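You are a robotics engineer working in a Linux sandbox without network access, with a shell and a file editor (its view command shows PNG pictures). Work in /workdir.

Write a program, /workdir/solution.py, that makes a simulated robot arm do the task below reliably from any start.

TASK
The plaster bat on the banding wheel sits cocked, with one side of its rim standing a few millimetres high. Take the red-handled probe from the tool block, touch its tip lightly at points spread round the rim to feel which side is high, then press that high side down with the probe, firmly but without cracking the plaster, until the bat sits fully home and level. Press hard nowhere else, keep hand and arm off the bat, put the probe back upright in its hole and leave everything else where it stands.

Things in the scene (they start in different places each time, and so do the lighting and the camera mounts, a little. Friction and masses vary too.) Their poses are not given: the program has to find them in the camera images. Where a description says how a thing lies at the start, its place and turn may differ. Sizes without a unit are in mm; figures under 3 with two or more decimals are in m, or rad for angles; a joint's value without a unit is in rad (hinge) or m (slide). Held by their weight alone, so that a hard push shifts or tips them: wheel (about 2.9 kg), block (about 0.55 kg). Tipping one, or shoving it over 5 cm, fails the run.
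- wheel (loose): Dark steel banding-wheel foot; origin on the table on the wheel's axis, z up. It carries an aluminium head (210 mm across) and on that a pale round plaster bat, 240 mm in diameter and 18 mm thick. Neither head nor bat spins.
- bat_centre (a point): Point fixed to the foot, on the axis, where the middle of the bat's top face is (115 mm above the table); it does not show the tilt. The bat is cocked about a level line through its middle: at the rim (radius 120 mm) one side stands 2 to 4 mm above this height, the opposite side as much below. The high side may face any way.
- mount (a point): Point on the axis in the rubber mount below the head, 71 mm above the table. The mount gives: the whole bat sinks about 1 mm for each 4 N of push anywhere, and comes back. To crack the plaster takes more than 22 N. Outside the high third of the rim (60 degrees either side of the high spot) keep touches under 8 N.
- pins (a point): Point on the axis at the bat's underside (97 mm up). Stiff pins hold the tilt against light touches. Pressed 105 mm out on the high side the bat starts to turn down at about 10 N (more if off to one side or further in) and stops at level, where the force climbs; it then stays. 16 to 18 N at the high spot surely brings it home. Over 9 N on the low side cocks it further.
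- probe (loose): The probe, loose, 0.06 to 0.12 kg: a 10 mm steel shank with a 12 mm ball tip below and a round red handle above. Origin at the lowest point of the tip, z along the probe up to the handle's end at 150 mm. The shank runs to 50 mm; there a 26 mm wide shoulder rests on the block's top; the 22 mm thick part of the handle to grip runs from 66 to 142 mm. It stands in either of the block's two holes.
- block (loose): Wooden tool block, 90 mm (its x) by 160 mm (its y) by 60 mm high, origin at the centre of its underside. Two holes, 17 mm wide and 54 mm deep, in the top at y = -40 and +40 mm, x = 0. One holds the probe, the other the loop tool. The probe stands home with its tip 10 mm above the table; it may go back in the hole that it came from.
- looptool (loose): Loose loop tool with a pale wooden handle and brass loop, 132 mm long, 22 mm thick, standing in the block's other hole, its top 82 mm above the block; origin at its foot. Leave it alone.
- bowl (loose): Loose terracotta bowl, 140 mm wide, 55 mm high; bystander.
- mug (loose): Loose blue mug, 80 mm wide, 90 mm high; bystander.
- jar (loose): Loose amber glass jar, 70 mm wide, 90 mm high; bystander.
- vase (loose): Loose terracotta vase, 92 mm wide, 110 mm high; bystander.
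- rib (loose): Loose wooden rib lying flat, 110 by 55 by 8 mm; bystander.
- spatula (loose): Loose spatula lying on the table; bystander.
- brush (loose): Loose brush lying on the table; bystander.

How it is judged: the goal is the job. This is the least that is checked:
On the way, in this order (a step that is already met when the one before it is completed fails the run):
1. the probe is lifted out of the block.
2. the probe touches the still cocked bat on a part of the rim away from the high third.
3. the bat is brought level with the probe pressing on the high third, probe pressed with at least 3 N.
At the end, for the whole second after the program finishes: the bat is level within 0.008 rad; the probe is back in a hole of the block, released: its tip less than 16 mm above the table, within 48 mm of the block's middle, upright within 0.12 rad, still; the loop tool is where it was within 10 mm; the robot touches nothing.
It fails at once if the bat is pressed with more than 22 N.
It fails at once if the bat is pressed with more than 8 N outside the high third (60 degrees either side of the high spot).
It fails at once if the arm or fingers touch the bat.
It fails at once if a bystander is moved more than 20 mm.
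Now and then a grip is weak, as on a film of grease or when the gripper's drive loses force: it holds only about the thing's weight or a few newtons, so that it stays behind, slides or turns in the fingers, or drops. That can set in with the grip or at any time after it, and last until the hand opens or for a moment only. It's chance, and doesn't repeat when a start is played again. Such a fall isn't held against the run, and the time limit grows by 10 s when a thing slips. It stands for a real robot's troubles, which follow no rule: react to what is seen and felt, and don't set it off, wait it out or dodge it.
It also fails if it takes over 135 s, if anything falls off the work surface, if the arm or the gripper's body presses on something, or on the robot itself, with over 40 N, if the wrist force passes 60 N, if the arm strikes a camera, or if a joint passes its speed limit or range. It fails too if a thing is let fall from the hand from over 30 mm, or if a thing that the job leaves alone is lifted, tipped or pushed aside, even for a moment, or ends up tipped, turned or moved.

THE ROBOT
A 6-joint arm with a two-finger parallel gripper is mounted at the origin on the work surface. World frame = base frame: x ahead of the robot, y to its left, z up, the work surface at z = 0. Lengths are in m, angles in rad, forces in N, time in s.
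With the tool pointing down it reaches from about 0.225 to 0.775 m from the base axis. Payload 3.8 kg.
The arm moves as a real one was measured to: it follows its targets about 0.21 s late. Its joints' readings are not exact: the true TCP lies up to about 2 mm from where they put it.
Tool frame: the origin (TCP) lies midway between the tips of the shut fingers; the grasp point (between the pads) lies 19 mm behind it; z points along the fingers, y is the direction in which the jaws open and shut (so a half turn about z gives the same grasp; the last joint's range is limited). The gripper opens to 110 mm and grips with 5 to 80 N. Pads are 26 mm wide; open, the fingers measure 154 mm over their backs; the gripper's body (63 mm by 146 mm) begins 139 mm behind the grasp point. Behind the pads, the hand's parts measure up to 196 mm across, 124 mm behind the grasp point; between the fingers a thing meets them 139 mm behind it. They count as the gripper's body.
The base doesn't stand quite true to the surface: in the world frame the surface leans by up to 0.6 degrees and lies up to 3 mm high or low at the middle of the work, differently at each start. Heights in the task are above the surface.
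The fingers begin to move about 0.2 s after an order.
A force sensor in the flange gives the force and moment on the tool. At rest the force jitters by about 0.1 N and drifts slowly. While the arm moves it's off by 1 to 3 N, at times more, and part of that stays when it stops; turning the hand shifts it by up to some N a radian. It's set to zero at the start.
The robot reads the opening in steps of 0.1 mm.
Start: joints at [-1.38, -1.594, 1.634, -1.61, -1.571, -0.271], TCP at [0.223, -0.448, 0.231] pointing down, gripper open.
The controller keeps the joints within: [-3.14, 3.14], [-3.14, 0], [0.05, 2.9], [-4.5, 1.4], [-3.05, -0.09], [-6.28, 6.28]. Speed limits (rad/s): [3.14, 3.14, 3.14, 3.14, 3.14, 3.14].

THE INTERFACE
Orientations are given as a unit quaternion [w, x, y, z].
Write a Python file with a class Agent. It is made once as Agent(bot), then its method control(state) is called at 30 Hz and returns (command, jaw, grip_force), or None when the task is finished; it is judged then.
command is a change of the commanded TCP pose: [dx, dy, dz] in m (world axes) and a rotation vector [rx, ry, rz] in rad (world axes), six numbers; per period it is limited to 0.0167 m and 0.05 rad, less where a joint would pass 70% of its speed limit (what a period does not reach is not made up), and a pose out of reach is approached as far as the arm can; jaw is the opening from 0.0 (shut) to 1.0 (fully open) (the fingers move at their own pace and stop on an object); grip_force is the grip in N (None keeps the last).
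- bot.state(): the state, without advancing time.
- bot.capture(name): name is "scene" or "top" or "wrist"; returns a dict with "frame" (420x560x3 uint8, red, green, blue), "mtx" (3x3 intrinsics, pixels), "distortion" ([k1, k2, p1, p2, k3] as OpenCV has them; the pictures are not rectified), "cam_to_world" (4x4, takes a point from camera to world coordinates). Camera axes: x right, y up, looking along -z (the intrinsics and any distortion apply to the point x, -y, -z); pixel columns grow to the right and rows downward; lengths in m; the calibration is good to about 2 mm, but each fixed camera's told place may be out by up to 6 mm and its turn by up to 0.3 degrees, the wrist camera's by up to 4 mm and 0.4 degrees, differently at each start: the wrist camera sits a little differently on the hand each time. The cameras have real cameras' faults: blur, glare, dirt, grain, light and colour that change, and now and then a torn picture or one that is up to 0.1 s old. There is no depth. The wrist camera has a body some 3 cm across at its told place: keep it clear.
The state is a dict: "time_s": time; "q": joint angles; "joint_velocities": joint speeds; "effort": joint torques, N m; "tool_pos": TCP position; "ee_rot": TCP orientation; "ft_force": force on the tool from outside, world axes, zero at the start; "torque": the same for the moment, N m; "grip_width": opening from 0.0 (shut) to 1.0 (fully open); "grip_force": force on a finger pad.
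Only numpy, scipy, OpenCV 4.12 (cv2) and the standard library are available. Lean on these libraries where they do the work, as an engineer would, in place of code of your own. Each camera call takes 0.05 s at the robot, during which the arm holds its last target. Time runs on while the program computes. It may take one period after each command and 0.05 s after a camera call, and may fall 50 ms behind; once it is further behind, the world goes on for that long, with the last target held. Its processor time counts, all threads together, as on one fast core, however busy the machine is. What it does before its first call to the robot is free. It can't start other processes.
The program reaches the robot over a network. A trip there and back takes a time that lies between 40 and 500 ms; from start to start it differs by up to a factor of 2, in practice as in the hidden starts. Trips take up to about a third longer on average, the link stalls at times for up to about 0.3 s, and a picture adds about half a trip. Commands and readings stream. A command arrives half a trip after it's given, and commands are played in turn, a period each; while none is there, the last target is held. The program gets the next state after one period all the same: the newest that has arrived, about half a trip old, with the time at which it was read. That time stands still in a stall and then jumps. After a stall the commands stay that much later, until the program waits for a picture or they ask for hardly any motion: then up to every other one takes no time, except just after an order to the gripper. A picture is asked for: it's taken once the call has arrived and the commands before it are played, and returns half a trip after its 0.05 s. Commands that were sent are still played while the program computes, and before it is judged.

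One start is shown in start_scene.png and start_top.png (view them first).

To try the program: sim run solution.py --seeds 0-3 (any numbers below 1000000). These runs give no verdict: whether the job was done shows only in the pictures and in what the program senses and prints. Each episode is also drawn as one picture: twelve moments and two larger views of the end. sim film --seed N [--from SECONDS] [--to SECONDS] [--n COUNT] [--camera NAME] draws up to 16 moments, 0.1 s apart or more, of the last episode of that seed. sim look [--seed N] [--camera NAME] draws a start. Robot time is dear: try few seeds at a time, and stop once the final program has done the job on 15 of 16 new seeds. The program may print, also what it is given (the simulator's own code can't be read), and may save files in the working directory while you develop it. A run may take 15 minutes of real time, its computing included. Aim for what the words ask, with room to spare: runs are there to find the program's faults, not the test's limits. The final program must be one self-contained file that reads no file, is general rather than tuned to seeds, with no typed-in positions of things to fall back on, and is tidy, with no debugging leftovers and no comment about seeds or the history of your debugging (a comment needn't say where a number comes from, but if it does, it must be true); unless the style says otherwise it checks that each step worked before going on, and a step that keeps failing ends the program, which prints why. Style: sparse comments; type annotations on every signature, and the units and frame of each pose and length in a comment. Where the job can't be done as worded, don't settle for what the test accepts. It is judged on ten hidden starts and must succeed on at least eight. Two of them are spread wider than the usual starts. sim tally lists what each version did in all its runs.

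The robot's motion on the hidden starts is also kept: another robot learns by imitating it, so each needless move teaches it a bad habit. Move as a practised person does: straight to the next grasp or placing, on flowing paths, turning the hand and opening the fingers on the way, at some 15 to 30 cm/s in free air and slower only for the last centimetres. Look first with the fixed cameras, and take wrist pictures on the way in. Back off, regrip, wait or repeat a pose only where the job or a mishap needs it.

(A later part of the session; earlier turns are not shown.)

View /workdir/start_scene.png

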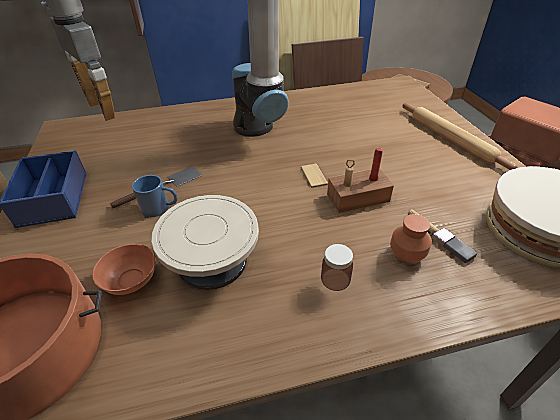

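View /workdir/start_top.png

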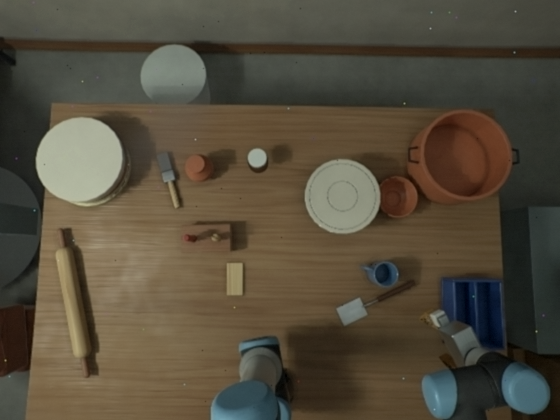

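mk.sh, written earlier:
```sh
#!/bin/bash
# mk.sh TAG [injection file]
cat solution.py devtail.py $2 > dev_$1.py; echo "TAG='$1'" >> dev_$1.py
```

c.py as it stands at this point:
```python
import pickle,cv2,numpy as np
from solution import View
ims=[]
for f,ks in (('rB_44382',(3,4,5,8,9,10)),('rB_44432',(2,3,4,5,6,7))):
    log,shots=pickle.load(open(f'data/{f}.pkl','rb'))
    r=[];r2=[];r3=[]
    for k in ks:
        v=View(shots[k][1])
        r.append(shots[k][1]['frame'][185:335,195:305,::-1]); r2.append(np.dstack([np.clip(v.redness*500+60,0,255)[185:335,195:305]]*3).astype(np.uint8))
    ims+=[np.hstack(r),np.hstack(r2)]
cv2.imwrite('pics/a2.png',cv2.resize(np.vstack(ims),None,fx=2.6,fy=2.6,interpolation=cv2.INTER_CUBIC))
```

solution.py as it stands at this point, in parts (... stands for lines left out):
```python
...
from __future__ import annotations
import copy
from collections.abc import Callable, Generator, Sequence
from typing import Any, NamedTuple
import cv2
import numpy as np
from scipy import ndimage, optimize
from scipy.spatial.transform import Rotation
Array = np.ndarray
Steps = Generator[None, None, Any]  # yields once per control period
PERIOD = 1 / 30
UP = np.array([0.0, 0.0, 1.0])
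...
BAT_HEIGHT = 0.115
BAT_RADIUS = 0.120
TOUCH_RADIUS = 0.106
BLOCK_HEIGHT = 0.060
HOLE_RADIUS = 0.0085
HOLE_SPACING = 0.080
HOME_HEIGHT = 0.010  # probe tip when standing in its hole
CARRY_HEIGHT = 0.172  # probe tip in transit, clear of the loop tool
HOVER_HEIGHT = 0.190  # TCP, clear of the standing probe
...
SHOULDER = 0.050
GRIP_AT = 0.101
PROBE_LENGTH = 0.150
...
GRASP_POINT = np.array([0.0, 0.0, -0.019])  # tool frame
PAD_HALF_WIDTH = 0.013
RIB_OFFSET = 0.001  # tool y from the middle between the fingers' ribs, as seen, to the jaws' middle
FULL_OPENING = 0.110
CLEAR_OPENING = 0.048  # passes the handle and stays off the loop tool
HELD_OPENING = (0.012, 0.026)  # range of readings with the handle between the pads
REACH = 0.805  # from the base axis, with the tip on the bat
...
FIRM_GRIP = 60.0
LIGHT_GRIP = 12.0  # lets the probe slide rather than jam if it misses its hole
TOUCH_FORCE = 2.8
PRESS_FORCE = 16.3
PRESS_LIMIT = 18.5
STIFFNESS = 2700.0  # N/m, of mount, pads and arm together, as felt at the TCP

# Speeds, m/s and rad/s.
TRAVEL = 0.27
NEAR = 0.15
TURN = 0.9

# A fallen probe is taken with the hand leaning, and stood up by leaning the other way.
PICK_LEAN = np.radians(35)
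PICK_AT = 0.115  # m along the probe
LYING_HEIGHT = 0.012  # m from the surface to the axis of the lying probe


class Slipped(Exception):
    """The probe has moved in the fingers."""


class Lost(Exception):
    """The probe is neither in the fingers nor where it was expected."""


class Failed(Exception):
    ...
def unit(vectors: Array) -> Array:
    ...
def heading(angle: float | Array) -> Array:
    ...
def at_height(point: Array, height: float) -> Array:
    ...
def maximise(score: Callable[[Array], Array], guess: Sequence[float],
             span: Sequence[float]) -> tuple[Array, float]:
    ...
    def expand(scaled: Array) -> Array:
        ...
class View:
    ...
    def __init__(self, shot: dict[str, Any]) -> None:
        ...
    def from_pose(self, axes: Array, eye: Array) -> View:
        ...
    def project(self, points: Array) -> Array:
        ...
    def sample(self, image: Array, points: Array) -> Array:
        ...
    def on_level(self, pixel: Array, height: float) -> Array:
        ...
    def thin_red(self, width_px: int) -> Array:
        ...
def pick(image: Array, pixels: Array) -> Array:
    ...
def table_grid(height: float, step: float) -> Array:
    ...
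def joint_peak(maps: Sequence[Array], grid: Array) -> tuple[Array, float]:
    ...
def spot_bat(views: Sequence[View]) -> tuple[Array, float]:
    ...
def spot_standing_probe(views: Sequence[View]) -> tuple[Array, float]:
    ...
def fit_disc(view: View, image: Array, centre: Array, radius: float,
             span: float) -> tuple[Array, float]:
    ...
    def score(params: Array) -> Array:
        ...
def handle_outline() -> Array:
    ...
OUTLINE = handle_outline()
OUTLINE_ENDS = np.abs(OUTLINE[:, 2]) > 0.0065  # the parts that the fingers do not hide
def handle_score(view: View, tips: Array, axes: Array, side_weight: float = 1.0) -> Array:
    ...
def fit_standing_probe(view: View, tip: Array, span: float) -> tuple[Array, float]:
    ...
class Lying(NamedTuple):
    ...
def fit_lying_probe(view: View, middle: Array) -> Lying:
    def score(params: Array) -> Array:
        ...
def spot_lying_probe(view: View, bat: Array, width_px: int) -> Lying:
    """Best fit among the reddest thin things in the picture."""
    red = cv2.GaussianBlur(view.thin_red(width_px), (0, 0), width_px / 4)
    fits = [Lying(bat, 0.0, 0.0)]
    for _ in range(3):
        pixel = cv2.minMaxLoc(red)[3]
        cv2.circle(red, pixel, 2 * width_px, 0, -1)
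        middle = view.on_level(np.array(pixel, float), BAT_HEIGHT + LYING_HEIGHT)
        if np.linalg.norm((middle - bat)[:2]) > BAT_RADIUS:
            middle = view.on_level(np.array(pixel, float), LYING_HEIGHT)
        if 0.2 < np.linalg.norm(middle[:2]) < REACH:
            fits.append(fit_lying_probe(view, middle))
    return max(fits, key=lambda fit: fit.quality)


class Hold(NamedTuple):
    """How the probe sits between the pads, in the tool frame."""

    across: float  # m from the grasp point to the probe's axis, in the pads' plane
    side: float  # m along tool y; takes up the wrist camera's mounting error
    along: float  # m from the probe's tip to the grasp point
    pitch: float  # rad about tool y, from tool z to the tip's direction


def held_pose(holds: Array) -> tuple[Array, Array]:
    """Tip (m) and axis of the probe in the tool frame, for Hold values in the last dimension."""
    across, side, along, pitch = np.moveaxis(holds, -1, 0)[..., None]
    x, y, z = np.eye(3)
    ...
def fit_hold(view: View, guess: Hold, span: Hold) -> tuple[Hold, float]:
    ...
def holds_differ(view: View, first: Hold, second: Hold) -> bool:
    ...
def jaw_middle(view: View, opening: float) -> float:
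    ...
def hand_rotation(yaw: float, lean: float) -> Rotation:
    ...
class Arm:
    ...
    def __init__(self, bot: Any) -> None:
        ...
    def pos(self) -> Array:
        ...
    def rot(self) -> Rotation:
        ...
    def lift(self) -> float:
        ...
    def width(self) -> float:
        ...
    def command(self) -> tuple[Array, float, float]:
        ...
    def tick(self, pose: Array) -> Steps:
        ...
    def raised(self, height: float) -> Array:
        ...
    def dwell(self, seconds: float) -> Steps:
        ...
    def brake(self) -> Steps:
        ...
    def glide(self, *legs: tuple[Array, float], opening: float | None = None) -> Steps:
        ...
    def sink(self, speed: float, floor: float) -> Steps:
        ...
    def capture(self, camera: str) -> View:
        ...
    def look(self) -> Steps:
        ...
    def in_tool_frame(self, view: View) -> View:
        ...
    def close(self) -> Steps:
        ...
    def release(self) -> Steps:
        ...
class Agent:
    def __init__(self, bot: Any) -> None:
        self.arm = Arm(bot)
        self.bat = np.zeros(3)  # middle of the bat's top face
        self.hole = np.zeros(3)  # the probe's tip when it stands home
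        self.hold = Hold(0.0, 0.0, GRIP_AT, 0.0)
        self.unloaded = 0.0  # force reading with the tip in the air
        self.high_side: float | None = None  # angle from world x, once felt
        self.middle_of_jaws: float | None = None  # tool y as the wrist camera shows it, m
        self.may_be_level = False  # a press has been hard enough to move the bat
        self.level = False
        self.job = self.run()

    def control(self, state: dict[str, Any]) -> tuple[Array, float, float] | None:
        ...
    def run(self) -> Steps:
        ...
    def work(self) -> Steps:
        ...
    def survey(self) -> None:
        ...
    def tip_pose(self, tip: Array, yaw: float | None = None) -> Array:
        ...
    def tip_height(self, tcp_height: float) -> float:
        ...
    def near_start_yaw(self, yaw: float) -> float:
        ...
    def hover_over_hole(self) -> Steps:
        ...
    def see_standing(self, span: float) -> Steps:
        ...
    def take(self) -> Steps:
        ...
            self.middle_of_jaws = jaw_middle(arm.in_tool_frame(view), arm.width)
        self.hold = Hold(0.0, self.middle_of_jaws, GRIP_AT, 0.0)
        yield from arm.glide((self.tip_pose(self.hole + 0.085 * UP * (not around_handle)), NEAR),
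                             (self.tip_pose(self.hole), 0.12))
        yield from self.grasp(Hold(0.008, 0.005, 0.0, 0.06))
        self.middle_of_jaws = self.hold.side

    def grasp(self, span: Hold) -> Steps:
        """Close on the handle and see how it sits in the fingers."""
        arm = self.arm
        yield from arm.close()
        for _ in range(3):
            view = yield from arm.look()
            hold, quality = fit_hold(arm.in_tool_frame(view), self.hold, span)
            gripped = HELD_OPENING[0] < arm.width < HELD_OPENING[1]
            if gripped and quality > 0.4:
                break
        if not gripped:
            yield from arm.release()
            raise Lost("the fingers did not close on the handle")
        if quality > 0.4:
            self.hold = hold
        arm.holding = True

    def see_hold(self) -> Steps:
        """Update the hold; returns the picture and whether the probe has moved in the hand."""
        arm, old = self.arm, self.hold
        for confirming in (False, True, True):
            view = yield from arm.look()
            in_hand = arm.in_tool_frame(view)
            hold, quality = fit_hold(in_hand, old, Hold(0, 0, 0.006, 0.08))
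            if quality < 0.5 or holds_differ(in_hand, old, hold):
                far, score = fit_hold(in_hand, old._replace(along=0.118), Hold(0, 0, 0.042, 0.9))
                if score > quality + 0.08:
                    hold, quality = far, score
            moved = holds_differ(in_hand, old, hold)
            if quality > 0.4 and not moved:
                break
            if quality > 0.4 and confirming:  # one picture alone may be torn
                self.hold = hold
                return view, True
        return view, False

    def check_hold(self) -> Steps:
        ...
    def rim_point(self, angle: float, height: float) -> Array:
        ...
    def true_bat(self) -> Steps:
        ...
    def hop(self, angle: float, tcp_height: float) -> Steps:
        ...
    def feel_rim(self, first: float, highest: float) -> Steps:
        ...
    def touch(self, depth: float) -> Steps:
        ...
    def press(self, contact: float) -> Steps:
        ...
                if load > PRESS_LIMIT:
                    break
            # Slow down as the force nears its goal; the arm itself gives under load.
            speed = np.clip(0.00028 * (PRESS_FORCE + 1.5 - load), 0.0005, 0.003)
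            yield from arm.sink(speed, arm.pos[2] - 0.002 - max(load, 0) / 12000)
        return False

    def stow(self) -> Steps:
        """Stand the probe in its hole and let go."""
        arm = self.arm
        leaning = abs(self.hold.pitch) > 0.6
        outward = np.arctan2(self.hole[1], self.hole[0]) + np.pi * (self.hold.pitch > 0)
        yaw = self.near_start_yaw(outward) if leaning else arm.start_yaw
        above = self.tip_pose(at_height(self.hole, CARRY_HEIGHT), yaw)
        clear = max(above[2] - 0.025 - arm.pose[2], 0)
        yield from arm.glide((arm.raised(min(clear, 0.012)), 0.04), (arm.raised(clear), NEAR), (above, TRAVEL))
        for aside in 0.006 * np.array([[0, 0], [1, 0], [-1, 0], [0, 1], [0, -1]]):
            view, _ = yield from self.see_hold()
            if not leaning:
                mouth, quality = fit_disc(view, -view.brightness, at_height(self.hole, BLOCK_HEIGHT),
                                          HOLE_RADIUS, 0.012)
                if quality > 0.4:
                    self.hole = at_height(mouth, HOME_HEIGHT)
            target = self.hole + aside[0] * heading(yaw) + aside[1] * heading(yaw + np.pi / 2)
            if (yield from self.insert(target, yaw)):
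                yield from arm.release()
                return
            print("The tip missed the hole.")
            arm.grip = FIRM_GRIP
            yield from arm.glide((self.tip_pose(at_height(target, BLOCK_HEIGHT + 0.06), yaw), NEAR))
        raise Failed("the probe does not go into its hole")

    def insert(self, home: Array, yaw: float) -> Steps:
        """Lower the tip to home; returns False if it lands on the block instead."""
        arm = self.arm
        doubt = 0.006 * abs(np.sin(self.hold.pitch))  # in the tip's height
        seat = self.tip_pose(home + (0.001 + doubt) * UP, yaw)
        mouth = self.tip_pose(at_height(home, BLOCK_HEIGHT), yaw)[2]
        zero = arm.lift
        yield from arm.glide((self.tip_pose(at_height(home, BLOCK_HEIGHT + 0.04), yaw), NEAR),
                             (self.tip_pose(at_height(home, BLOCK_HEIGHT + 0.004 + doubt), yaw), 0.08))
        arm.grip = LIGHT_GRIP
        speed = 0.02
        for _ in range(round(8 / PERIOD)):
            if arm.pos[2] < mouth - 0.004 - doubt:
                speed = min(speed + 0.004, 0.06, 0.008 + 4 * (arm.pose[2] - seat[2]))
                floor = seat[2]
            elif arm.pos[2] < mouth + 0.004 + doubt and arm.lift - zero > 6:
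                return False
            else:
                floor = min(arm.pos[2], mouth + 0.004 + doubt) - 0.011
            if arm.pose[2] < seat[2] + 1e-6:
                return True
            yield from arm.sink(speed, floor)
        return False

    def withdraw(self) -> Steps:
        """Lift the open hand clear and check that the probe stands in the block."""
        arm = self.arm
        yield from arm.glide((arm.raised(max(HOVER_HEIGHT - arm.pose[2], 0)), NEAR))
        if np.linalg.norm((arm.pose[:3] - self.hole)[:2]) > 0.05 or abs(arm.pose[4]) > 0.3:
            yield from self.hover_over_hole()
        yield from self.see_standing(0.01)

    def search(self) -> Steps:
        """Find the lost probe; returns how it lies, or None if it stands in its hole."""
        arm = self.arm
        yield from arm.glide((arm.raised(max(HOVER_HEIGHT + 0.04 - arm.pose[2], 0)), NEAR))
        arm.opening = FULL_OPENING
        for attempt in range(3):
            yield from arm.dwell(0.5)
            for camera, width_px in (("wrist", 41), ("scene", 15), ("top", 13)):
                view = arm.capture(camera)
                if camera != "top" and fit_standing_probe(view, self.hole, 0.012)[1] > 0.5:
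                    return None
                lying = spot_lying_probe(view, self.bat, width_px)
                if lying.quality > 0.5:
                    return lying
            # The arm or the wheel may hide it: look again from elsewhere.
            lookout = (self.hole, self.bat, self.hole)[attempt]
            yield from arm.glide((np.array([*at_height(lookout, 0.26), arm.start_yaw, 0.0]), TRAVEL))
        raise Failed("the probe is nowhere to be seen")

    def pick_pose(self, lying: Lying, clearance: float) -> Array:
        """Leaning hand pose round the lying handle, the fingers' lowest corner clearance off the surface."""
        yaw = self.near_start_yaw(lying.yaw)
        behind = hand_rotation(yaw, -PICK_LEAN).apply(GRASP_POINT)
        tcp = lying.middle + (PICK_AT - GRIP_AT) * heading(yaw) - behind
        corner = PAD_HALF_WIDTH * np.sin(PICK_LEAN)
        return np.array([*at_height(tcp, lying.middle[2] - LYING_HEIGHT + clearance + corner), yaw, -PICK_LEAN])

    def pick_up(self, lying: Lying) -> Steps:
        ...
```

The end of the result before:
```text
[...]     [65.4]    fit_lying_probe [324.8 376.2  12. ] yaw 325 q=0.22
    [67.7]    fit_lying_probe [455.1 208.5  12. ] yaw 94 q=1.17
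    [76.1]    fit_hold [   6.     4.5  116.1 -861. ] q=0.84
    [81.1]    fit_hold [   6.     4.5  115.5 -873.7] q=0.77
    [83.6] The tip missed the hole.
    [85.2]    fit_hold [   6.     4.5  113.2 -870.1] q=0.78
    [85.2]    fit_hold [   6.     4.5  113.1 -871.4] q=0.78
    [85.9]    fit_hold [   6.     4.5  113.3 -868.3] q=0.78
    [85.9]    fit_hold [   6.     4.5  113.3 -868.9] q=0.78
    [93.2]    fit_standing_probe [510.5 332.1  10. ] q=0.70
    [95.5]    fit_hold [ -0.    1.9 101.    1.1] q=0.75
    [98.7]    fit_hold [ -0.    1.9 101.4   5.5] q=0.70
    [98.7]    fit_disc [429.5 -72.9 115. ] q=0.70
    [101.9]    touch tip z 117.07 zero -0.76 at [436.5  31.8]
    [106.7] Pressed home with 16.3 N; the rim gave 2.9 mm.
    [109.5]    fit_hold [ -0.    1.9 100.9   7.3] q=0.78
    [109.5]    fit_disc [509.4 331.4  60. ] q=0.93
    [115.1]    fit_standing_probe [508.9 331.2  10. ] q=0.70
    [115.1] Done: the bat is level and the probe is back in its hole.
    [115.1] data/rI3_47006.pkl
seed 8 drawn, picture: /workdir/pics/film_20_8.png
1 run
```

```bash
cd /workdir; cat > w.py <<'E'
import pickle,cv2,sys,numpy as np
ims=[]
for a in sys.argv[1:]:
    f,ks=a.split(':'); log,shots=pickle.load(open(f,'rb'))
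    print([(i,n,round(s['time_s'],1)) for i,(n,c,s) in enumerate(shots)])
    for k in eval(ks+','):
        im=shots[k][1]['frame'][:,:,::-1].copy(); cv2.putText(im,f"{k} t={shots[k][2]['time_s']:.1f}",(5,18),0,0.6,(0,255,0),2); ims.append(im)
ims+=[ims[0]*0]*(-len(ims)%3)
cv2.imwrite('pics/a2.png',np.vstack([np.hstack(ims[i:i+3]) for i in range(0,len(ims),3)]))
E
python3 w.py data/rI1_47991.pkl:6,7,8,9,11 data/rI2_42446.pkl:6,7 data/rI3_47006.pkl:16,22,23,24,25; sim film --seed 6 --from 17 --to 36 --n 12
```

View /workdir/pics/a2.png

View /workdir/pics/film_21_6.png

```text
[(0, 'wrist', 0.4), (1, 'top', 0.9), (2, 'scene', 1.5), (3, 'wrist', 6.0), (4, 'wrist', 8.6), (5, 'wrist', 13.1), (6, 'wrist', 17.8), (7, 'wrist', 22.6), (8, 'wrist', 30.7), (9, 'wrist', 31.6), (10, 'wrist', 35.8), (11, 'wrist', 36.7), (12, 'wrist', 40.6), (13, 'wrist', 41.5), (14, 'wrist', 45.4), (15, 'wrist', 46.3), (16, 'wrist', 50.3), (17, 'wrist', 51.2)]
[(0, 'wrist', 0.5), (1, 'top', 1.1), (2, 'scene', 1.8), (3, 'wrist', 5.9), (4, 'wrist', 8.6), (5, 'wrist', 11.8), (6, 'wrist', 22.3), (7, 'wrist', 24.9)]
[(0, 'wrist', 0.3), (1, 'top', 0.7), (2, 'scene', 1.1), (3, 'wrist', 5.5), (4, 'wrist', 7.9), (5, 'wrist', 10.9), (6, 'wrist', 12.8), (7, 'wrist', 15.2), (8, 'wrist', 18.3), (9, 'wrist', 19.1), (10, 'wrist', 21.8), (11, 'wrist', 26.3), (12, 'wrist', 28.2), (13, 'wrist', 31.4), (14, 'wrist', 50.1), (15, 'wrist', 56.0), (16, 'wrist', 56.9), (17, 'wrist', 57.6), (18, 'wrist', 62.2), (19, 'wrist', 62.9), (20, 'wrist', 65.4), (21, 'wrist', 67.7), (22, 'wrist', 76.1), (23, 'wrist', 81.1), (24, 'wrist', 85.2), (25, 'wrist', 85.9), (26, 'wrist', 93.2), (27, 'wrist', 95.5), (28, 'wrist', 98.7), (29, 'wrist', 109.5), (30, 'wrist', 115.1)]
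picture: /workdir/pics/part_0_6.png
```

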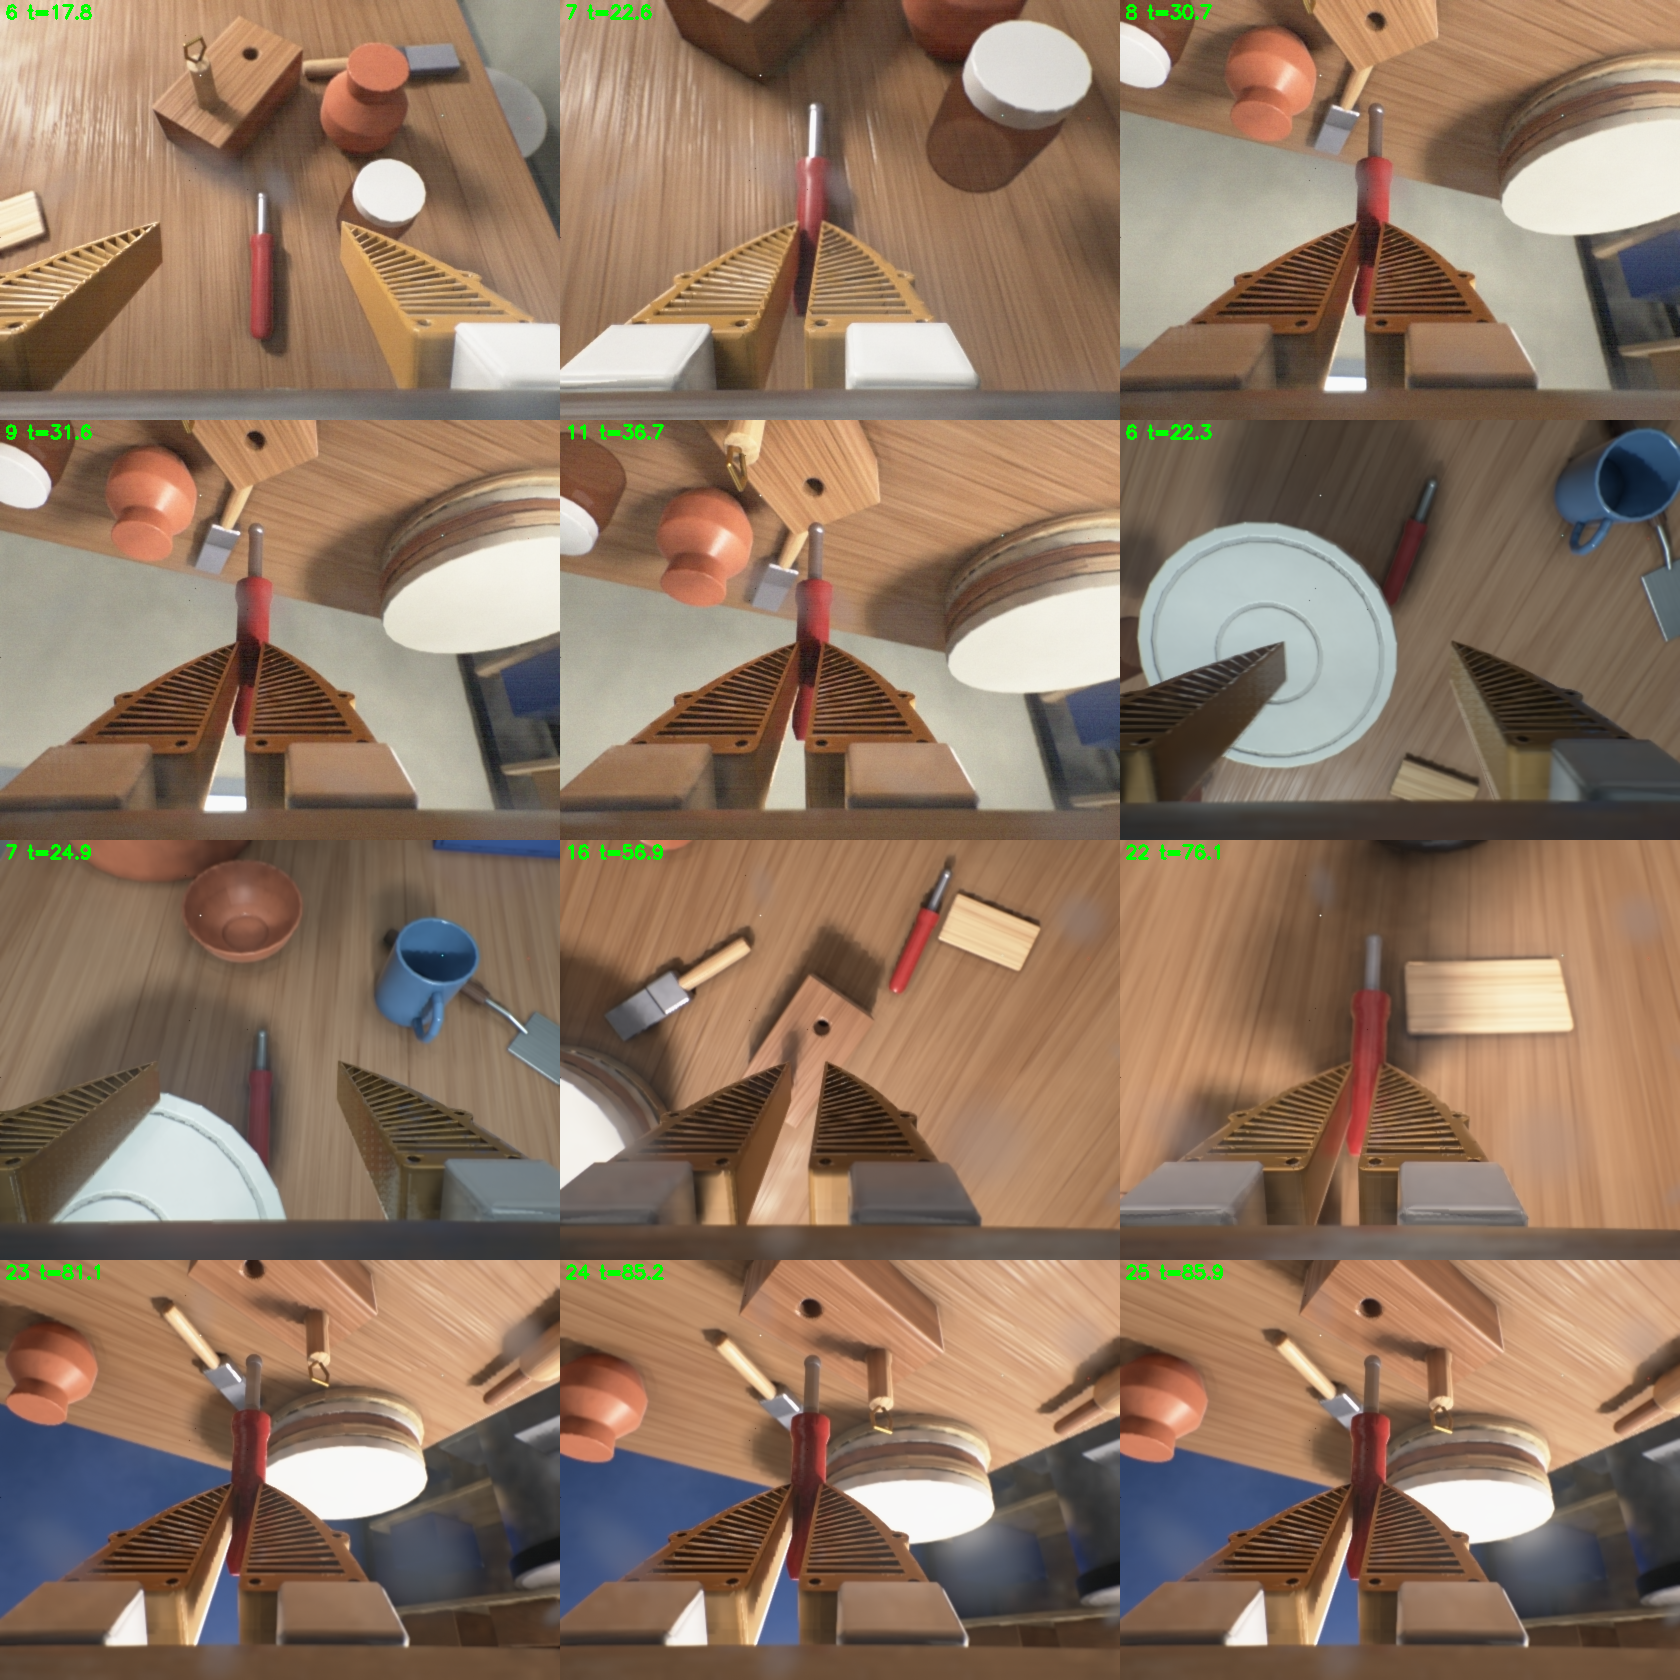

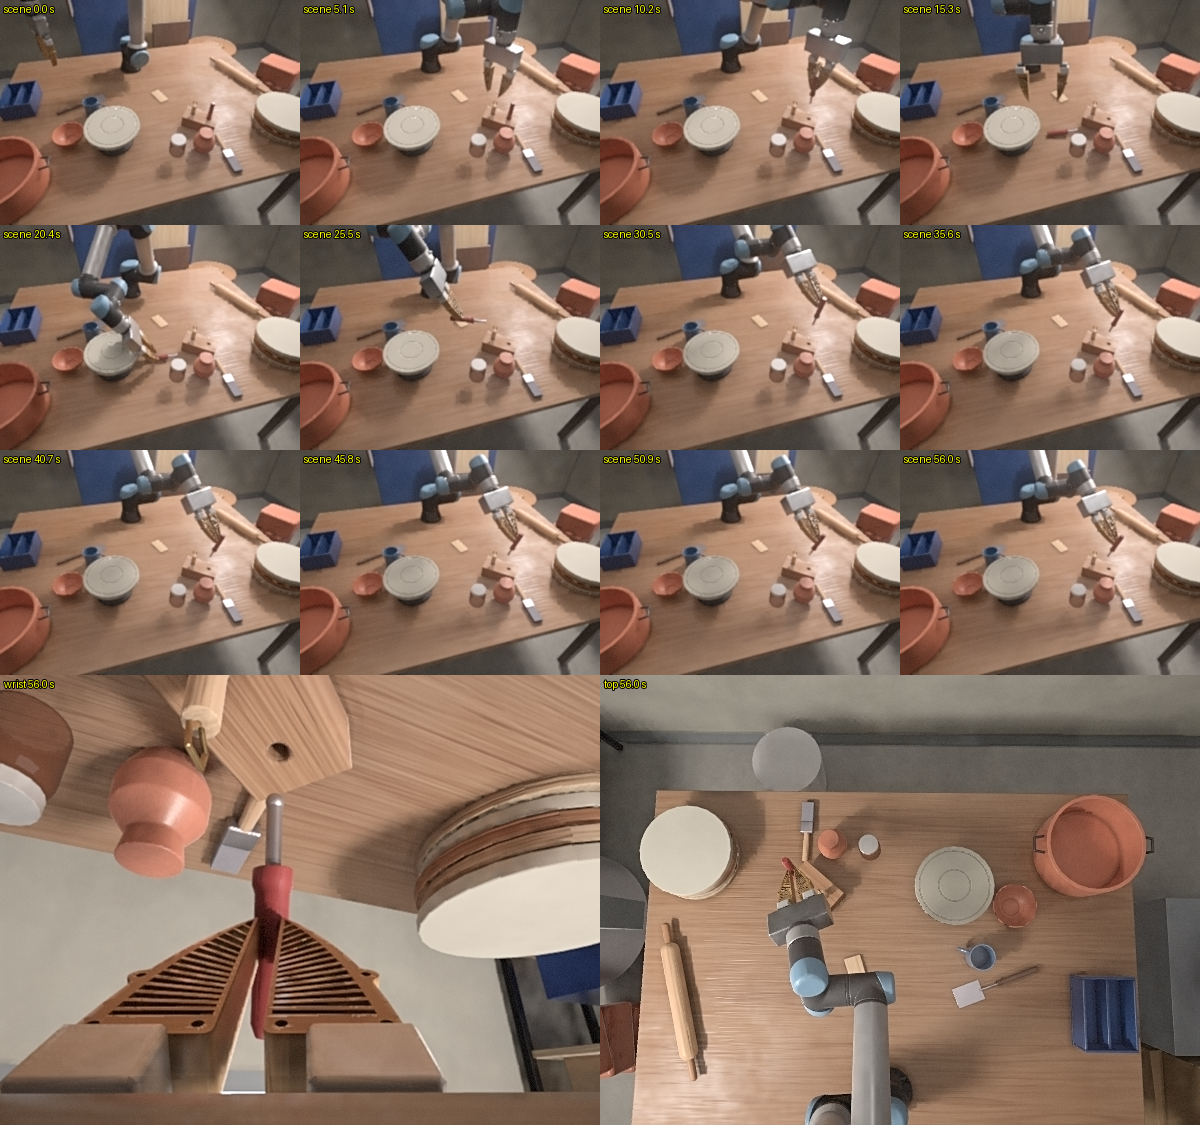

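```bash
cd /workdir; python3 - <<'E'
s=open('solution.py').read()
def rep(a,b):
    global s
    assert s.count(a)==1,(s.count(a),a)
    s=s.replace(a,b)
rep("PICK_LEAN = np.radians(35)\n","PICK_LEANS = np.radians([35, 20])  # in order of preference\n")
rep('''LYING_HEIGHT = 0.012  # m from the surface to the axis of the lying probe
''','''LYING_HEIGHT = 0.012  # m from the surface to the axis of the lying probe
LYING_SLOPE = 0.02  # rad; the wide shoulder lifts the tip end
# Corners of the hand's cross sections at the clear opening: x, y, z in the tool frame, m.
HAND_SECTIONS = np.array([[0.013, 0.027, 0.0], [0.013, 0.046, -0.05], [0.013, 0.056, -0.08],
                          [0.013, 0.061, -0.11], [0.020, 0.068, -0.14], [0.032, 0.073, -0.158]])
''')
rep('''    pitch: float  # rad about tool y, from tool z to the tip's direction
''','''    pitch: float  # rad about tool y, from tool z to the tip's direction

    @property
    def leaning(self) -> bool:
        """Whether the hand must lean far over to hold the probe upright."""
        return abs(self.pitch) > 0.6
''')
rep('''        self.level = False
        self.job''','''        self.level = False
        self.table = 0.0  # world z of the table, once the fingers have felt it
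        self.job''')
i=s.index("    def grasp(self"); j=s.index("    def see_hold")
s=s[:i]+'''    def grasp(self, span: Hold) -> Steps:
        """Close on the handle, check the grip, and see how the probe sits in the fingers."""
        arm = self.arm
        for _ in range(3):
            yield from arm.close()
            view = yield from arm.look()
            on_handle = HELD_OPENING[0] < arm.width < HELD_OPENING[1]
            if on_handle and arm.state["grip_force"] > FIRM_GRIP / 2:
                arm.holding = True
                hold, quality = fit_hold(arm.in_tool_frame(view), self.hold, span)
                if quality > 0.4:
                    self.hold = hold
                return
            yield from arm.release()
            if not on_handle:
                raise Lost("the fingers did not close on the handle")
            print("The grip is weak; gripping again.")
        raise Failed("the gripper does not reach its force")

'''+s[j:]
rep('''            hold, quality = fit_hold(in_hand, old, Hold(0, 0, 0.006, 0.08))
            if quality < 0.5 or holds_differ(in_hand, old, hold):
''','''            # Seen from the side, as in a leaning hold, the probe does not show its pitch.
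            span = Hold(0, 0, 0.025, 0) if old.leaning else Hold(0, 0, 0.006, 0.08)
            hold, quality = fit_hold(in_hand, old, span)
            if quality < 0.5 or (holds_differ(in_hand, old, hold) and not old.leaning):
''')
i=s.index("    def stow(self"); j=s.index("    def withdraw")
s=s[:i]+'''    def stow(self) -> Steps:
        """Stand the probe in its hole and let go."""
        arm = self.arm
        leaning = self.hold.leaning
        outward = np.arctan2(self.hole[1], self.hole[0]) + np.pi * (self.hold.pitch > 0)
        yaw = self.near_start_yaw(outward) if leaning else arm.start_yaw
        above = self.tip_pose(at_height(self.hole, CARRY_HEIGHT), yaw)
        clear = max(above[2] - 0.025 - arm.pose[2], 0)
        legs = [(arm.raised(min(clear, 0.012)), 0.04), (arm.raised(clear), NEAR), (above, TRAVEL)]
        if leaning:  # the hole comes into view only lower down
            legs.append((self.tip_pose(at_height(self.hole, BLOCK_HEIGHT + 0.055), yaw), NEAR))
        yield from arm.glide(*legs)
        # The hole's place is least sure along the camera's line of sight, so retries shift that way.
        for shift in (0.0, 0.005, -0.005, 0.010, -0.010):
            view, _ = yield from self.see_hold()
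            expected = at_height(self.hole, BLOCK_HEIGHT + self.table * leaning)
            mouth, quality = fit_disc(view, -view.brightness, expected, HOLE_RADIUS, 0.014)
            if quality < 0.4:
                mouth = expected
            if not leaning:
                self.hole = at_height(mouth, HOME_HEIGHT)
            if (yield from self.insert(mouth + shift * heading(yaw), yaw)):
                yield from arm.release()
                return
            print("The tip missed the hole.")
            arm.grip = FIRM_GRIP
            yield from arm.glide((self.tip_pose(mouth + 0.055 * UP, yaw), NEAR))
        raise Failed("the probe does not go into its hole")

    def insert(self, mouth: Array, yaw: float) -> Steps:
        """Lower the tip through the hole's mouth to home; returns False if it lands on the block."""
        arm = self.arm
        leaning = self.hold.leaning
        doubt = 0.004 if leaning else 0.0  # in the tip's height
        entry = self.tip_pose(mouth, yaw)
        start, inside = entry[2] + 0.004 + doubt, entry[2] - 0.004 - doubt
        seat = entry[2] - BLOCK_HEIGHT + HOME_HEIGHT + 0.001 + doubt
        zero = arm.lift
        yield from arm.glide((entry + [0, 0, 0.04, 0, 0], NEAR),
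                             (entry + [0, 0, start - entry[2], 0, 0], 0.08))
        # A leaning hold must not slide, so it keeps its grip and feels for the mouth slowly.
        lead, arm.grip = (0.0025, FIRM_GRIP) if leaning else (0.011, LIGHT_GRIP)
        speed = 0.02
        for _ in range(round(15 / PERIOD)):
            if arm.pose[2] < seat + 1e-6:
                return True
            if arm.pos[2] < inside:
                arm.grip = LIGHT_GRIP
                speed = min(speed + 0.004, 0.06, 0.008 + 4 * (arm.pose[2] - seat))
                yield from arm.sink(speed, seat)
            elif arm.pos[2] < start and arm.lift - zero > 7:
                return False
            else:
                yield from arm.sink(speed, min(arm.pos[2], start) - lead)
        return False

'''+s[j:]
i=s.index("    def pick_pose")
s=s[:i]+'''    def pick_pose(self, lying: Lying, lean: float, clearance: float) -> Array:
        """Leaning hand pose round the lying handle, the fingertips' corner clearance above the surface."""
        yaw = self.near_start_yaw(lying.yaw)
        grasp_point = lying.middle + (PICK_AT - GRIP_AT) * heading(yaw)
        tcp = grasp_point - hand_rotation(yaw, -lean).apply(GRASP_POINT)
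        height = lying.middle[2] - LYING_HEIGHT + clearance + PAD_HALF_WIDTH * np.sin(lean)
        return np.array([*at_height(tcp, height), yaw, -lean])

    def pick_lean(self, lying: Lying) -> float:
        """A lean at which the hand can come down on the lying probe and stay off the bat."""
        if lying.middle[2] > BAT_HEIGHT:
            return PICK_LEANS[0]
        outline = np.vstack([HAND_SECTIONS * [x, y, 1] for x in (-1, 1) for y in (-1, 0, 1)])
        for lean in PICK_LEANS:
            pose = self.pick_pose(lying, lean, 0.0)
            points = pose[:3] + hand_rotation(*pose[3:]).apply(outline)
            low = points[points[:, 2] < BAT_HEIGHT + 0.010]
            if np.linalg.norm((low - self.bat)[:, :2], axis=1).min() > BAT_RADIUS + 0.005:
                return lean
        raise Failed("the probe lies too near the wheel to be taken without touching the bat")

    def pick_up(self, lying: Lying) -> Steps:
        """Grip the fallen probe by its handle."""
        arm = self.arm
        lean = PICK_LEANS[0]
        for _ in range(4):
            yield from arm.glide((self.pick_pose(lying, lean, max(0.17 - lying.middle[2], 0.09)), TRAVEL))
            view = yield from arm.look()
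            before, lying = lying, fit_lying_probe(view, lying.middle)
            if lying.quality < LYING_QUALITY:
                raise Lost("it has rolled on")
            if np.linalg.norm(lying.middle - before.middle) < 0.015 and np.cos(lying.yaw - before.yaw) > 0.95:
                break
        lean, clearance = self.pick_lean(lying), 0.008
        zero = arm.lift
        yield from arm.glide((self.pick_pose(lying, lean, 0.13 if lying.middle[2] < BAT_HEIGHT else 0.06), NEAR),
                             opening=CLEAR_OPENING)
        yield from arm.glide((self.pick_pose(lying, lean, 0.03), NEAR),
                             (self.pick_pose(lying, lean, clearance), 0.05))
        if lying.middle[2] < BAT_HEIGHT:
            yield from self.feel_table(zero, arm.pose[2] - clearance)
            clearance = 0.002
            yield from arm.glide((self.pick_pose(lying, lean, self.table + clearance), 0.03))
        across = clearance + PAD_HALF_WIDTH * np.sin(lean) - GRASP_POINT[2] * np.cos(lean) - LYING_HEIGHT
        self.hold = Hold(across, self.hold.side, PICK_AT, lean - np.pi / 2 - LYING_SLOPE)
        yield from self.grasp(Hold(0.0, 0.002, 0.010, 0.0))

    def feel_table(self, zero: float, expected: float) -> Steps:
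        """Lower the fingertips onto the table, expected at that TCP height, and note its level."""
        arm = self.arm
        for _ in range(round(12 / PERIOD)):
            self.table = arm.pos[2] - expected
            if self.table < 0.009 and arm.lift - zero > 4 or self.table < -0.008:
                return
            yield from arm.sink(0.004, arm.pos[2] - 0.0015)
'''
rep("if lying.quality > 0.5:","if lying.quality > LYING_QUALITY:")
rep("LYING_SLOPE = 0.02","LYING_QUALITY = 0.6  # least score of a fit that is believed\nLYING_SLOPE = 0.02")
open('solution.py','w').write(s)
E
cat > i4.py <<'E'
_I={'n':0,'h':0}
def inject(s,st,stack,r):
    # drop on the way back
    if 'stow' in stack and s.arm.pose[1]>0.12 and _I['n']<14:
        _I['n']+=1; return r[0],0.27,r[2]
    return r
E
./mk.sh I1 i1.py; ./mk.sh I4 i4.py
(sim run dev_I1.py --seeds 6,9 > o1.txt 2>&1 &  sim run dev_I4.py --seeds 10,11 > o2.txt 2>&1 & wait); cat o1.txt o2.txt
```

```text
seed 6: ran (90.08 s, 1.51 s of it while the program computed)
  peaks (forces smoothed over 0.04 s; joint_speed as a share of its limit): {'wrist_N': 16.65, 'joint_speed': 0.66}
  printed:
    [1.5]    spot_bat [ 645. -190.  115.] q=0.30
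    [1.5]    spot_standing_probe [668. 272.  10.] q=0.15
    [6.0]    fit_standing_probe [662.4 269.   10. ] q=0.60
    [6.0]    jaw_middle 0.25
    [8.6]    fit_hold [ -0.1  -0.1 101.    1.3] q=0.72
    [11.1] Looking for the probe: the probe left the fingers.
    [13.1]    fit_standing_probe [650.4 264.4  10. ] q=0.06
    [13.1]    fit_lying_probe [646.9  16.5  12. ] yaw 263 q=1.03
    [13.1]    fit_lying_probe [ 584.8 -382.4   12. ] yaw 131 q=0.41
    [13.1]    fit_lying_probe [750.3 223.3  12. ] yaw 74 q=0.48
    [18.1]    fit_lying_probe [646.2  11.9  12. ] yaw 264 q=1.12
    [26.3]    fit_hold [   12.3     2.3   115.4 -1241.7] q=0.71
    [34.9]    fit_hold [   12.3     2.3   115.9 -1241.7] q=0.82
    [34.9]    fit_disc [676.4 255.   61. ] q=0.07
    [45.6]    fit_standing_probe [662.1 271.3  10. ] q=0.65
    [48.1]    fit_hold [  0.1   0.3 101.    3.4] q=0.72
    [51.6]    fit_hold [  0.1   0.3 103.1 -25.8] q=0.64
    [51.6]    fit_disc [ 640.3 -192.9  115. ] q=0.60
    [56.0]    touch tip z 115.27 zero -0.15 at [644.2 -87.4]
    [60.5]    touch tip z 116.95 zero -0.65 at [ 534.3 -189.5]
    [66.5]    touch tip z 112.42 zero -0.29 at [ 636.3 -299.3]
    [70.2]    touch tip z 111.21 zero -0.54 at [ 746.2 -197.3]
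    [70.2] Rim felt: 3.2 mm high towards 151 degrees, -0.5 mm out of plane.
    [73.0]    fit_hold [  0.1   0.3 101.8  -8. ] q=0.73
    [75.1]    touch tip z 117.04 zero -0.19 at [ 547.1 -142.7]
    [79.3] Pressed home with 16.3 N; the rim gave 3.0 mm.
    [82.7]    fit_hold [  0.1   0.3 101.2   1.3] q=0.79
    [82.7]    fit_disc [662.6 268.8  60. ] q=0.75
    [88.5]    fit_standing_probe [662.4 267.9  10. ] q=0.65
    [88.5] Done: the bat is level and the probe is back in its hole.
    [88.5] data/rI1_47991.pkl
seed 9: ran (26.83 s, 2.37 s of it while the program computed)
  peaks (forces smoothed over 0.04 s; joint_speed as a share of its limit): {'wrist_N': 1.4, 'joint_speed': 0.42}
  printed:
    [1.4]    spot_bat [590. -85. 115.] q=0.30
    [1.4]    spot_standing_probe [380. 272.  10.] q=0.25
    [5.5]    fit_standing_probe [369.8 268.3  10. ] q=0.72
    [5.5]    jaw_middle -0.25
    [8.1]    fit_hold [  0.1  -1.8 101.    3.7] q=0.69
    [10.7] Looking for the probe: the probe left the fingers.
    [12.5]    fit_standing_probe [368.7 280.2  10. ] q=0.02
    [12.5]    fit_lying_probe [505.9  33.4  12. ] yaw 296 q=0.60
    [12.5]    fit_lying_probe [389.  240.1  12. ] yaw 32 q=0.35
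    [13.3]    fit_standing_probe [381.8 271.1  10. ] q=0.02
    [13.3]    fit_lying_probe [511.7  61.6  12. ] yaw 148 q=0.55
    [14.2]    fit_lying_probe [733.4 221.1  12. ] yaw 111 q=0.34
    [17.1]    fit_standing_probe [369.6 280.3  10. ] q=0.04
    [17.1]    fit_lying_probe [745.8 257.2  12. ] yaw 213 q=0.21
    [17.1]    fit_lying_probe [505.  480.9  12. ] yaw 78 q=0.15
    [17.1]    fit_lying_probe [414.9  11.2  12. ] yaw 121 q=0.22
    [18.1]    fit_standing_probe [381.6 264.6  10. ] q=0.04
    [18.1]    fit_lying_probe [511.2  61.4  12. ] yaw 148 q=0.56
    [18.8]    fit_lying_probe [508.1  50.6  12. ] yaw 293 q=0.62
    [23.7]    fit_lying_probe [506.7  35.6  12. ] yaw 295 q=0.73
    [25.1]    fit_lying_probe [506.5  36.5  12. ] yaw 296 q=0.71
    [25.1] Stopped: the probe lies too near the wheel to be taken without touching the bat.
    [25.1] data/rI1_45271.pkl
seed 6 drawn, picture: /workdir/pics/film_25_6.png
seed 9 drawn, picture: /workdir/pics/film_25_9.png
2 run
seed 10: ran (87.38 s, 1.47 s of it while the program computed)
  peaks (forces smoothed over 0.04 s; joint_speed as a share of its limit): {'wrist_N': 17.18, 'joint_speed': 0.35}
  printed:
    [1.8]    spot_bat [480. -35. 115.] q=0.30
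    [1.8]    spot_standing_probe [556. 224.  10.] q=0.18
    [6.2]    fit_standing_probe [553.8 218.7  10. ] q=0.66
    [6.2]    jaw_middle 3.13
    [8.9]    fit_hold [ -0.1   3.  101.    9.1] q=0.71
    [11.7]    fit_hold [ -0.1   3.  100.6   6.8] q=0.69
    [11.7]    fit_disc [480.5 -37.4 115. ] q=0.72
    [15.9]    touch tip z 114.88 zero -0.95 at [507.8  62.3]
    [22.0]    touch tip z 112.08 zero -0.23 at [376.4  -9.8]
    [27.4]    touch tip z 112.79 zero -0.74 at [ 448.5 -141.3]
    [31.2]    touch tip z 115.90 zero -0.79 at [579.9 -69.1]
    [31.2] Rim felt: 2.2 mm high towards 12 degrees, -0.3 mm out of plane.
    [33.2]    fit_hold [ -0.1   3.  100.   17.8] q=0.80
    [35.4]    touch tip z 115.93 zero 0.05 at [581.7 -16.6]
    [39.8] Pressed home with 16.3 N; the rim gave 2.8 mm.
    [42.6]    fit_hold [ -0.1   3.  103.  -62.8] q=0.05
    [42.6]    fit_hold [  -0.1    3.   136.9 -184. ] q=0.16
    [42.8] Looking for the probe: the probe left the fingers.
    [44.8]    fit_standing_probe [552.9 223.4  10. ] q=0.08
    [44.8]    fit_lying_probe [664.3  10.   12. ] yaw 116 q=0.73
    [44.8]    fit_lying_probe [629.2  72.2  12. ] yaw 305 q=0.95
    [44.8]    fit_lying_probe [774.6  80.8  12. ] yaw 111 q=0.31
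    [50.2]    fit_lying_probe [623.7  65.7  12. ] yaw 304 q=1.15
    [59.0]    fit_hold [  13.     5.5  116.  -979.9] q=0.78
    [65.0]    fit_hold [  13.     5.5  110.7 -979.9] q=0.54
    [66.0]    fit_hold [  13.     5.5  110.8 -979.9] q=0.55
    [66.0]    fit_disc [555.6 214.9  60.7] q=0.95
    [68.4] The tip missed the hole.
    [70.1]    fit_hold [  13.     5.5  110.2 -979.9] q=0.55
    [70.1]    fit_disc [555.5 215.   60.7] q=0.95
    [72.5] The tip missed the hole.
    [74.2]    fit_hold [  13.     5.5  110.2 -979.9] q=0.55
    [74.2]    fit_disc [555.6 214.9  60.7] q=0.95
    [76.6] The tip missed the hole.
    [78.3]    fit_hold [  13.     5.5  110.3 -979.9] q=0.54
    [78.3]    fit_disc [555.5 215.   60.7] q=0.95
    [80.7] The tip missed the hole.
    [82.4]    fit_hold [  13.     5.5  110.3 -979.9] q=0.55
    [82.4]    fit_disc [555.6 215.   60.7] q=0.95
    [84.8] The tip missed the hole.
    [85.7] Stopped: the probe does not go into its hole.
    [85.7] data/rI4_47929.pkl
seed 11: ran (73.1 s, 1.21 s of it while the program computed)
  peaks (forces smoothed over 0.04 s; joint_speed as a share of its limit): {'wrist_N': 17.13, 'joint_speed': 0.47}
  printed:
    [1.4]    spot_bat [ 445. -150.  115.] q=0.30
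    [1.4]    spot_standing_probe [460. 264.  10.] q=0.20
    [5.5]    fit_standing_probe [462.8 263.7  10. ] q=0.72
    [5.5]    jaw_middle -0.62
    [8.0]    fit_hold [ -1.   -1.8 101.   24.1] q=0.82
    [11.3]    fit_hold [ -1.   -1.8 100.2  27.2] q=0.80
    [11.3]    fit_disc [ 436.5 -146.1  115. ] q=0.69
    [15.1]    touch tip z 116.21 zero 0.11 at [443.3 -40.7]
    [18.8]    touch tip z 118.47 zero -0.95 at [ 332.8 -142.1]
    [23.5]    touch tip z 115.62 zero 0.02 at [ 434.2 -252.6]
    [27.3]    touch tip z 113.16 zero 0.43 at [ 544.7 -151.2]
    [27.3] Rim felt: 2.7 mm high towards 171 degrees, 0.2 mm out of plane.
    [30.2]    fit_hold [ -1.   -1.8 100.7  29.8] q=0.84
    [32.1]    touch tip z 118.34 zero 0.11 at [ 334.  -130.4]
    [36.7] Pressed home with 16.4 N; the rim gave 3.6 mm.
    [39.4] Looking for the probe: the probe left the fingers.
    [41.2]    fit_standing_probe [465.7 269.1  10. ] q=0.09
    [41.2]    fit_lying_probe [255.6 257.7  12. ] yaw 78 q=0.68
    [41.2]    fit_lying_probe [445.7 155.8  12. ] yaw -0 q=0.20
    [44.1]    fit_lying_probe [248.8 260.1  12. ] yaw 80 q=1.15
    [54.9]    fit_hold [  13.     0.7  115.4 -979.9] q=0.94
    [60.5]    fit_hold [  13.     0.7  114.3 -979.9] q=0.92
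    [60.5]    fit_disc [468.6 268.5  53.9] q=0.98
    [71.5]    fit_standing_probe [462.9 265.9  10. ] q=0.73
    [71.5] Done: the bat is level and the probe is back in its hole.
    [71.5] data/rI4_43555.pkl
seed 10 drawn, picture: /workdir/pics/film_26_10.png
seed 11 drawn, picture: /workdir/pics/film_26_11.png
2 run
```

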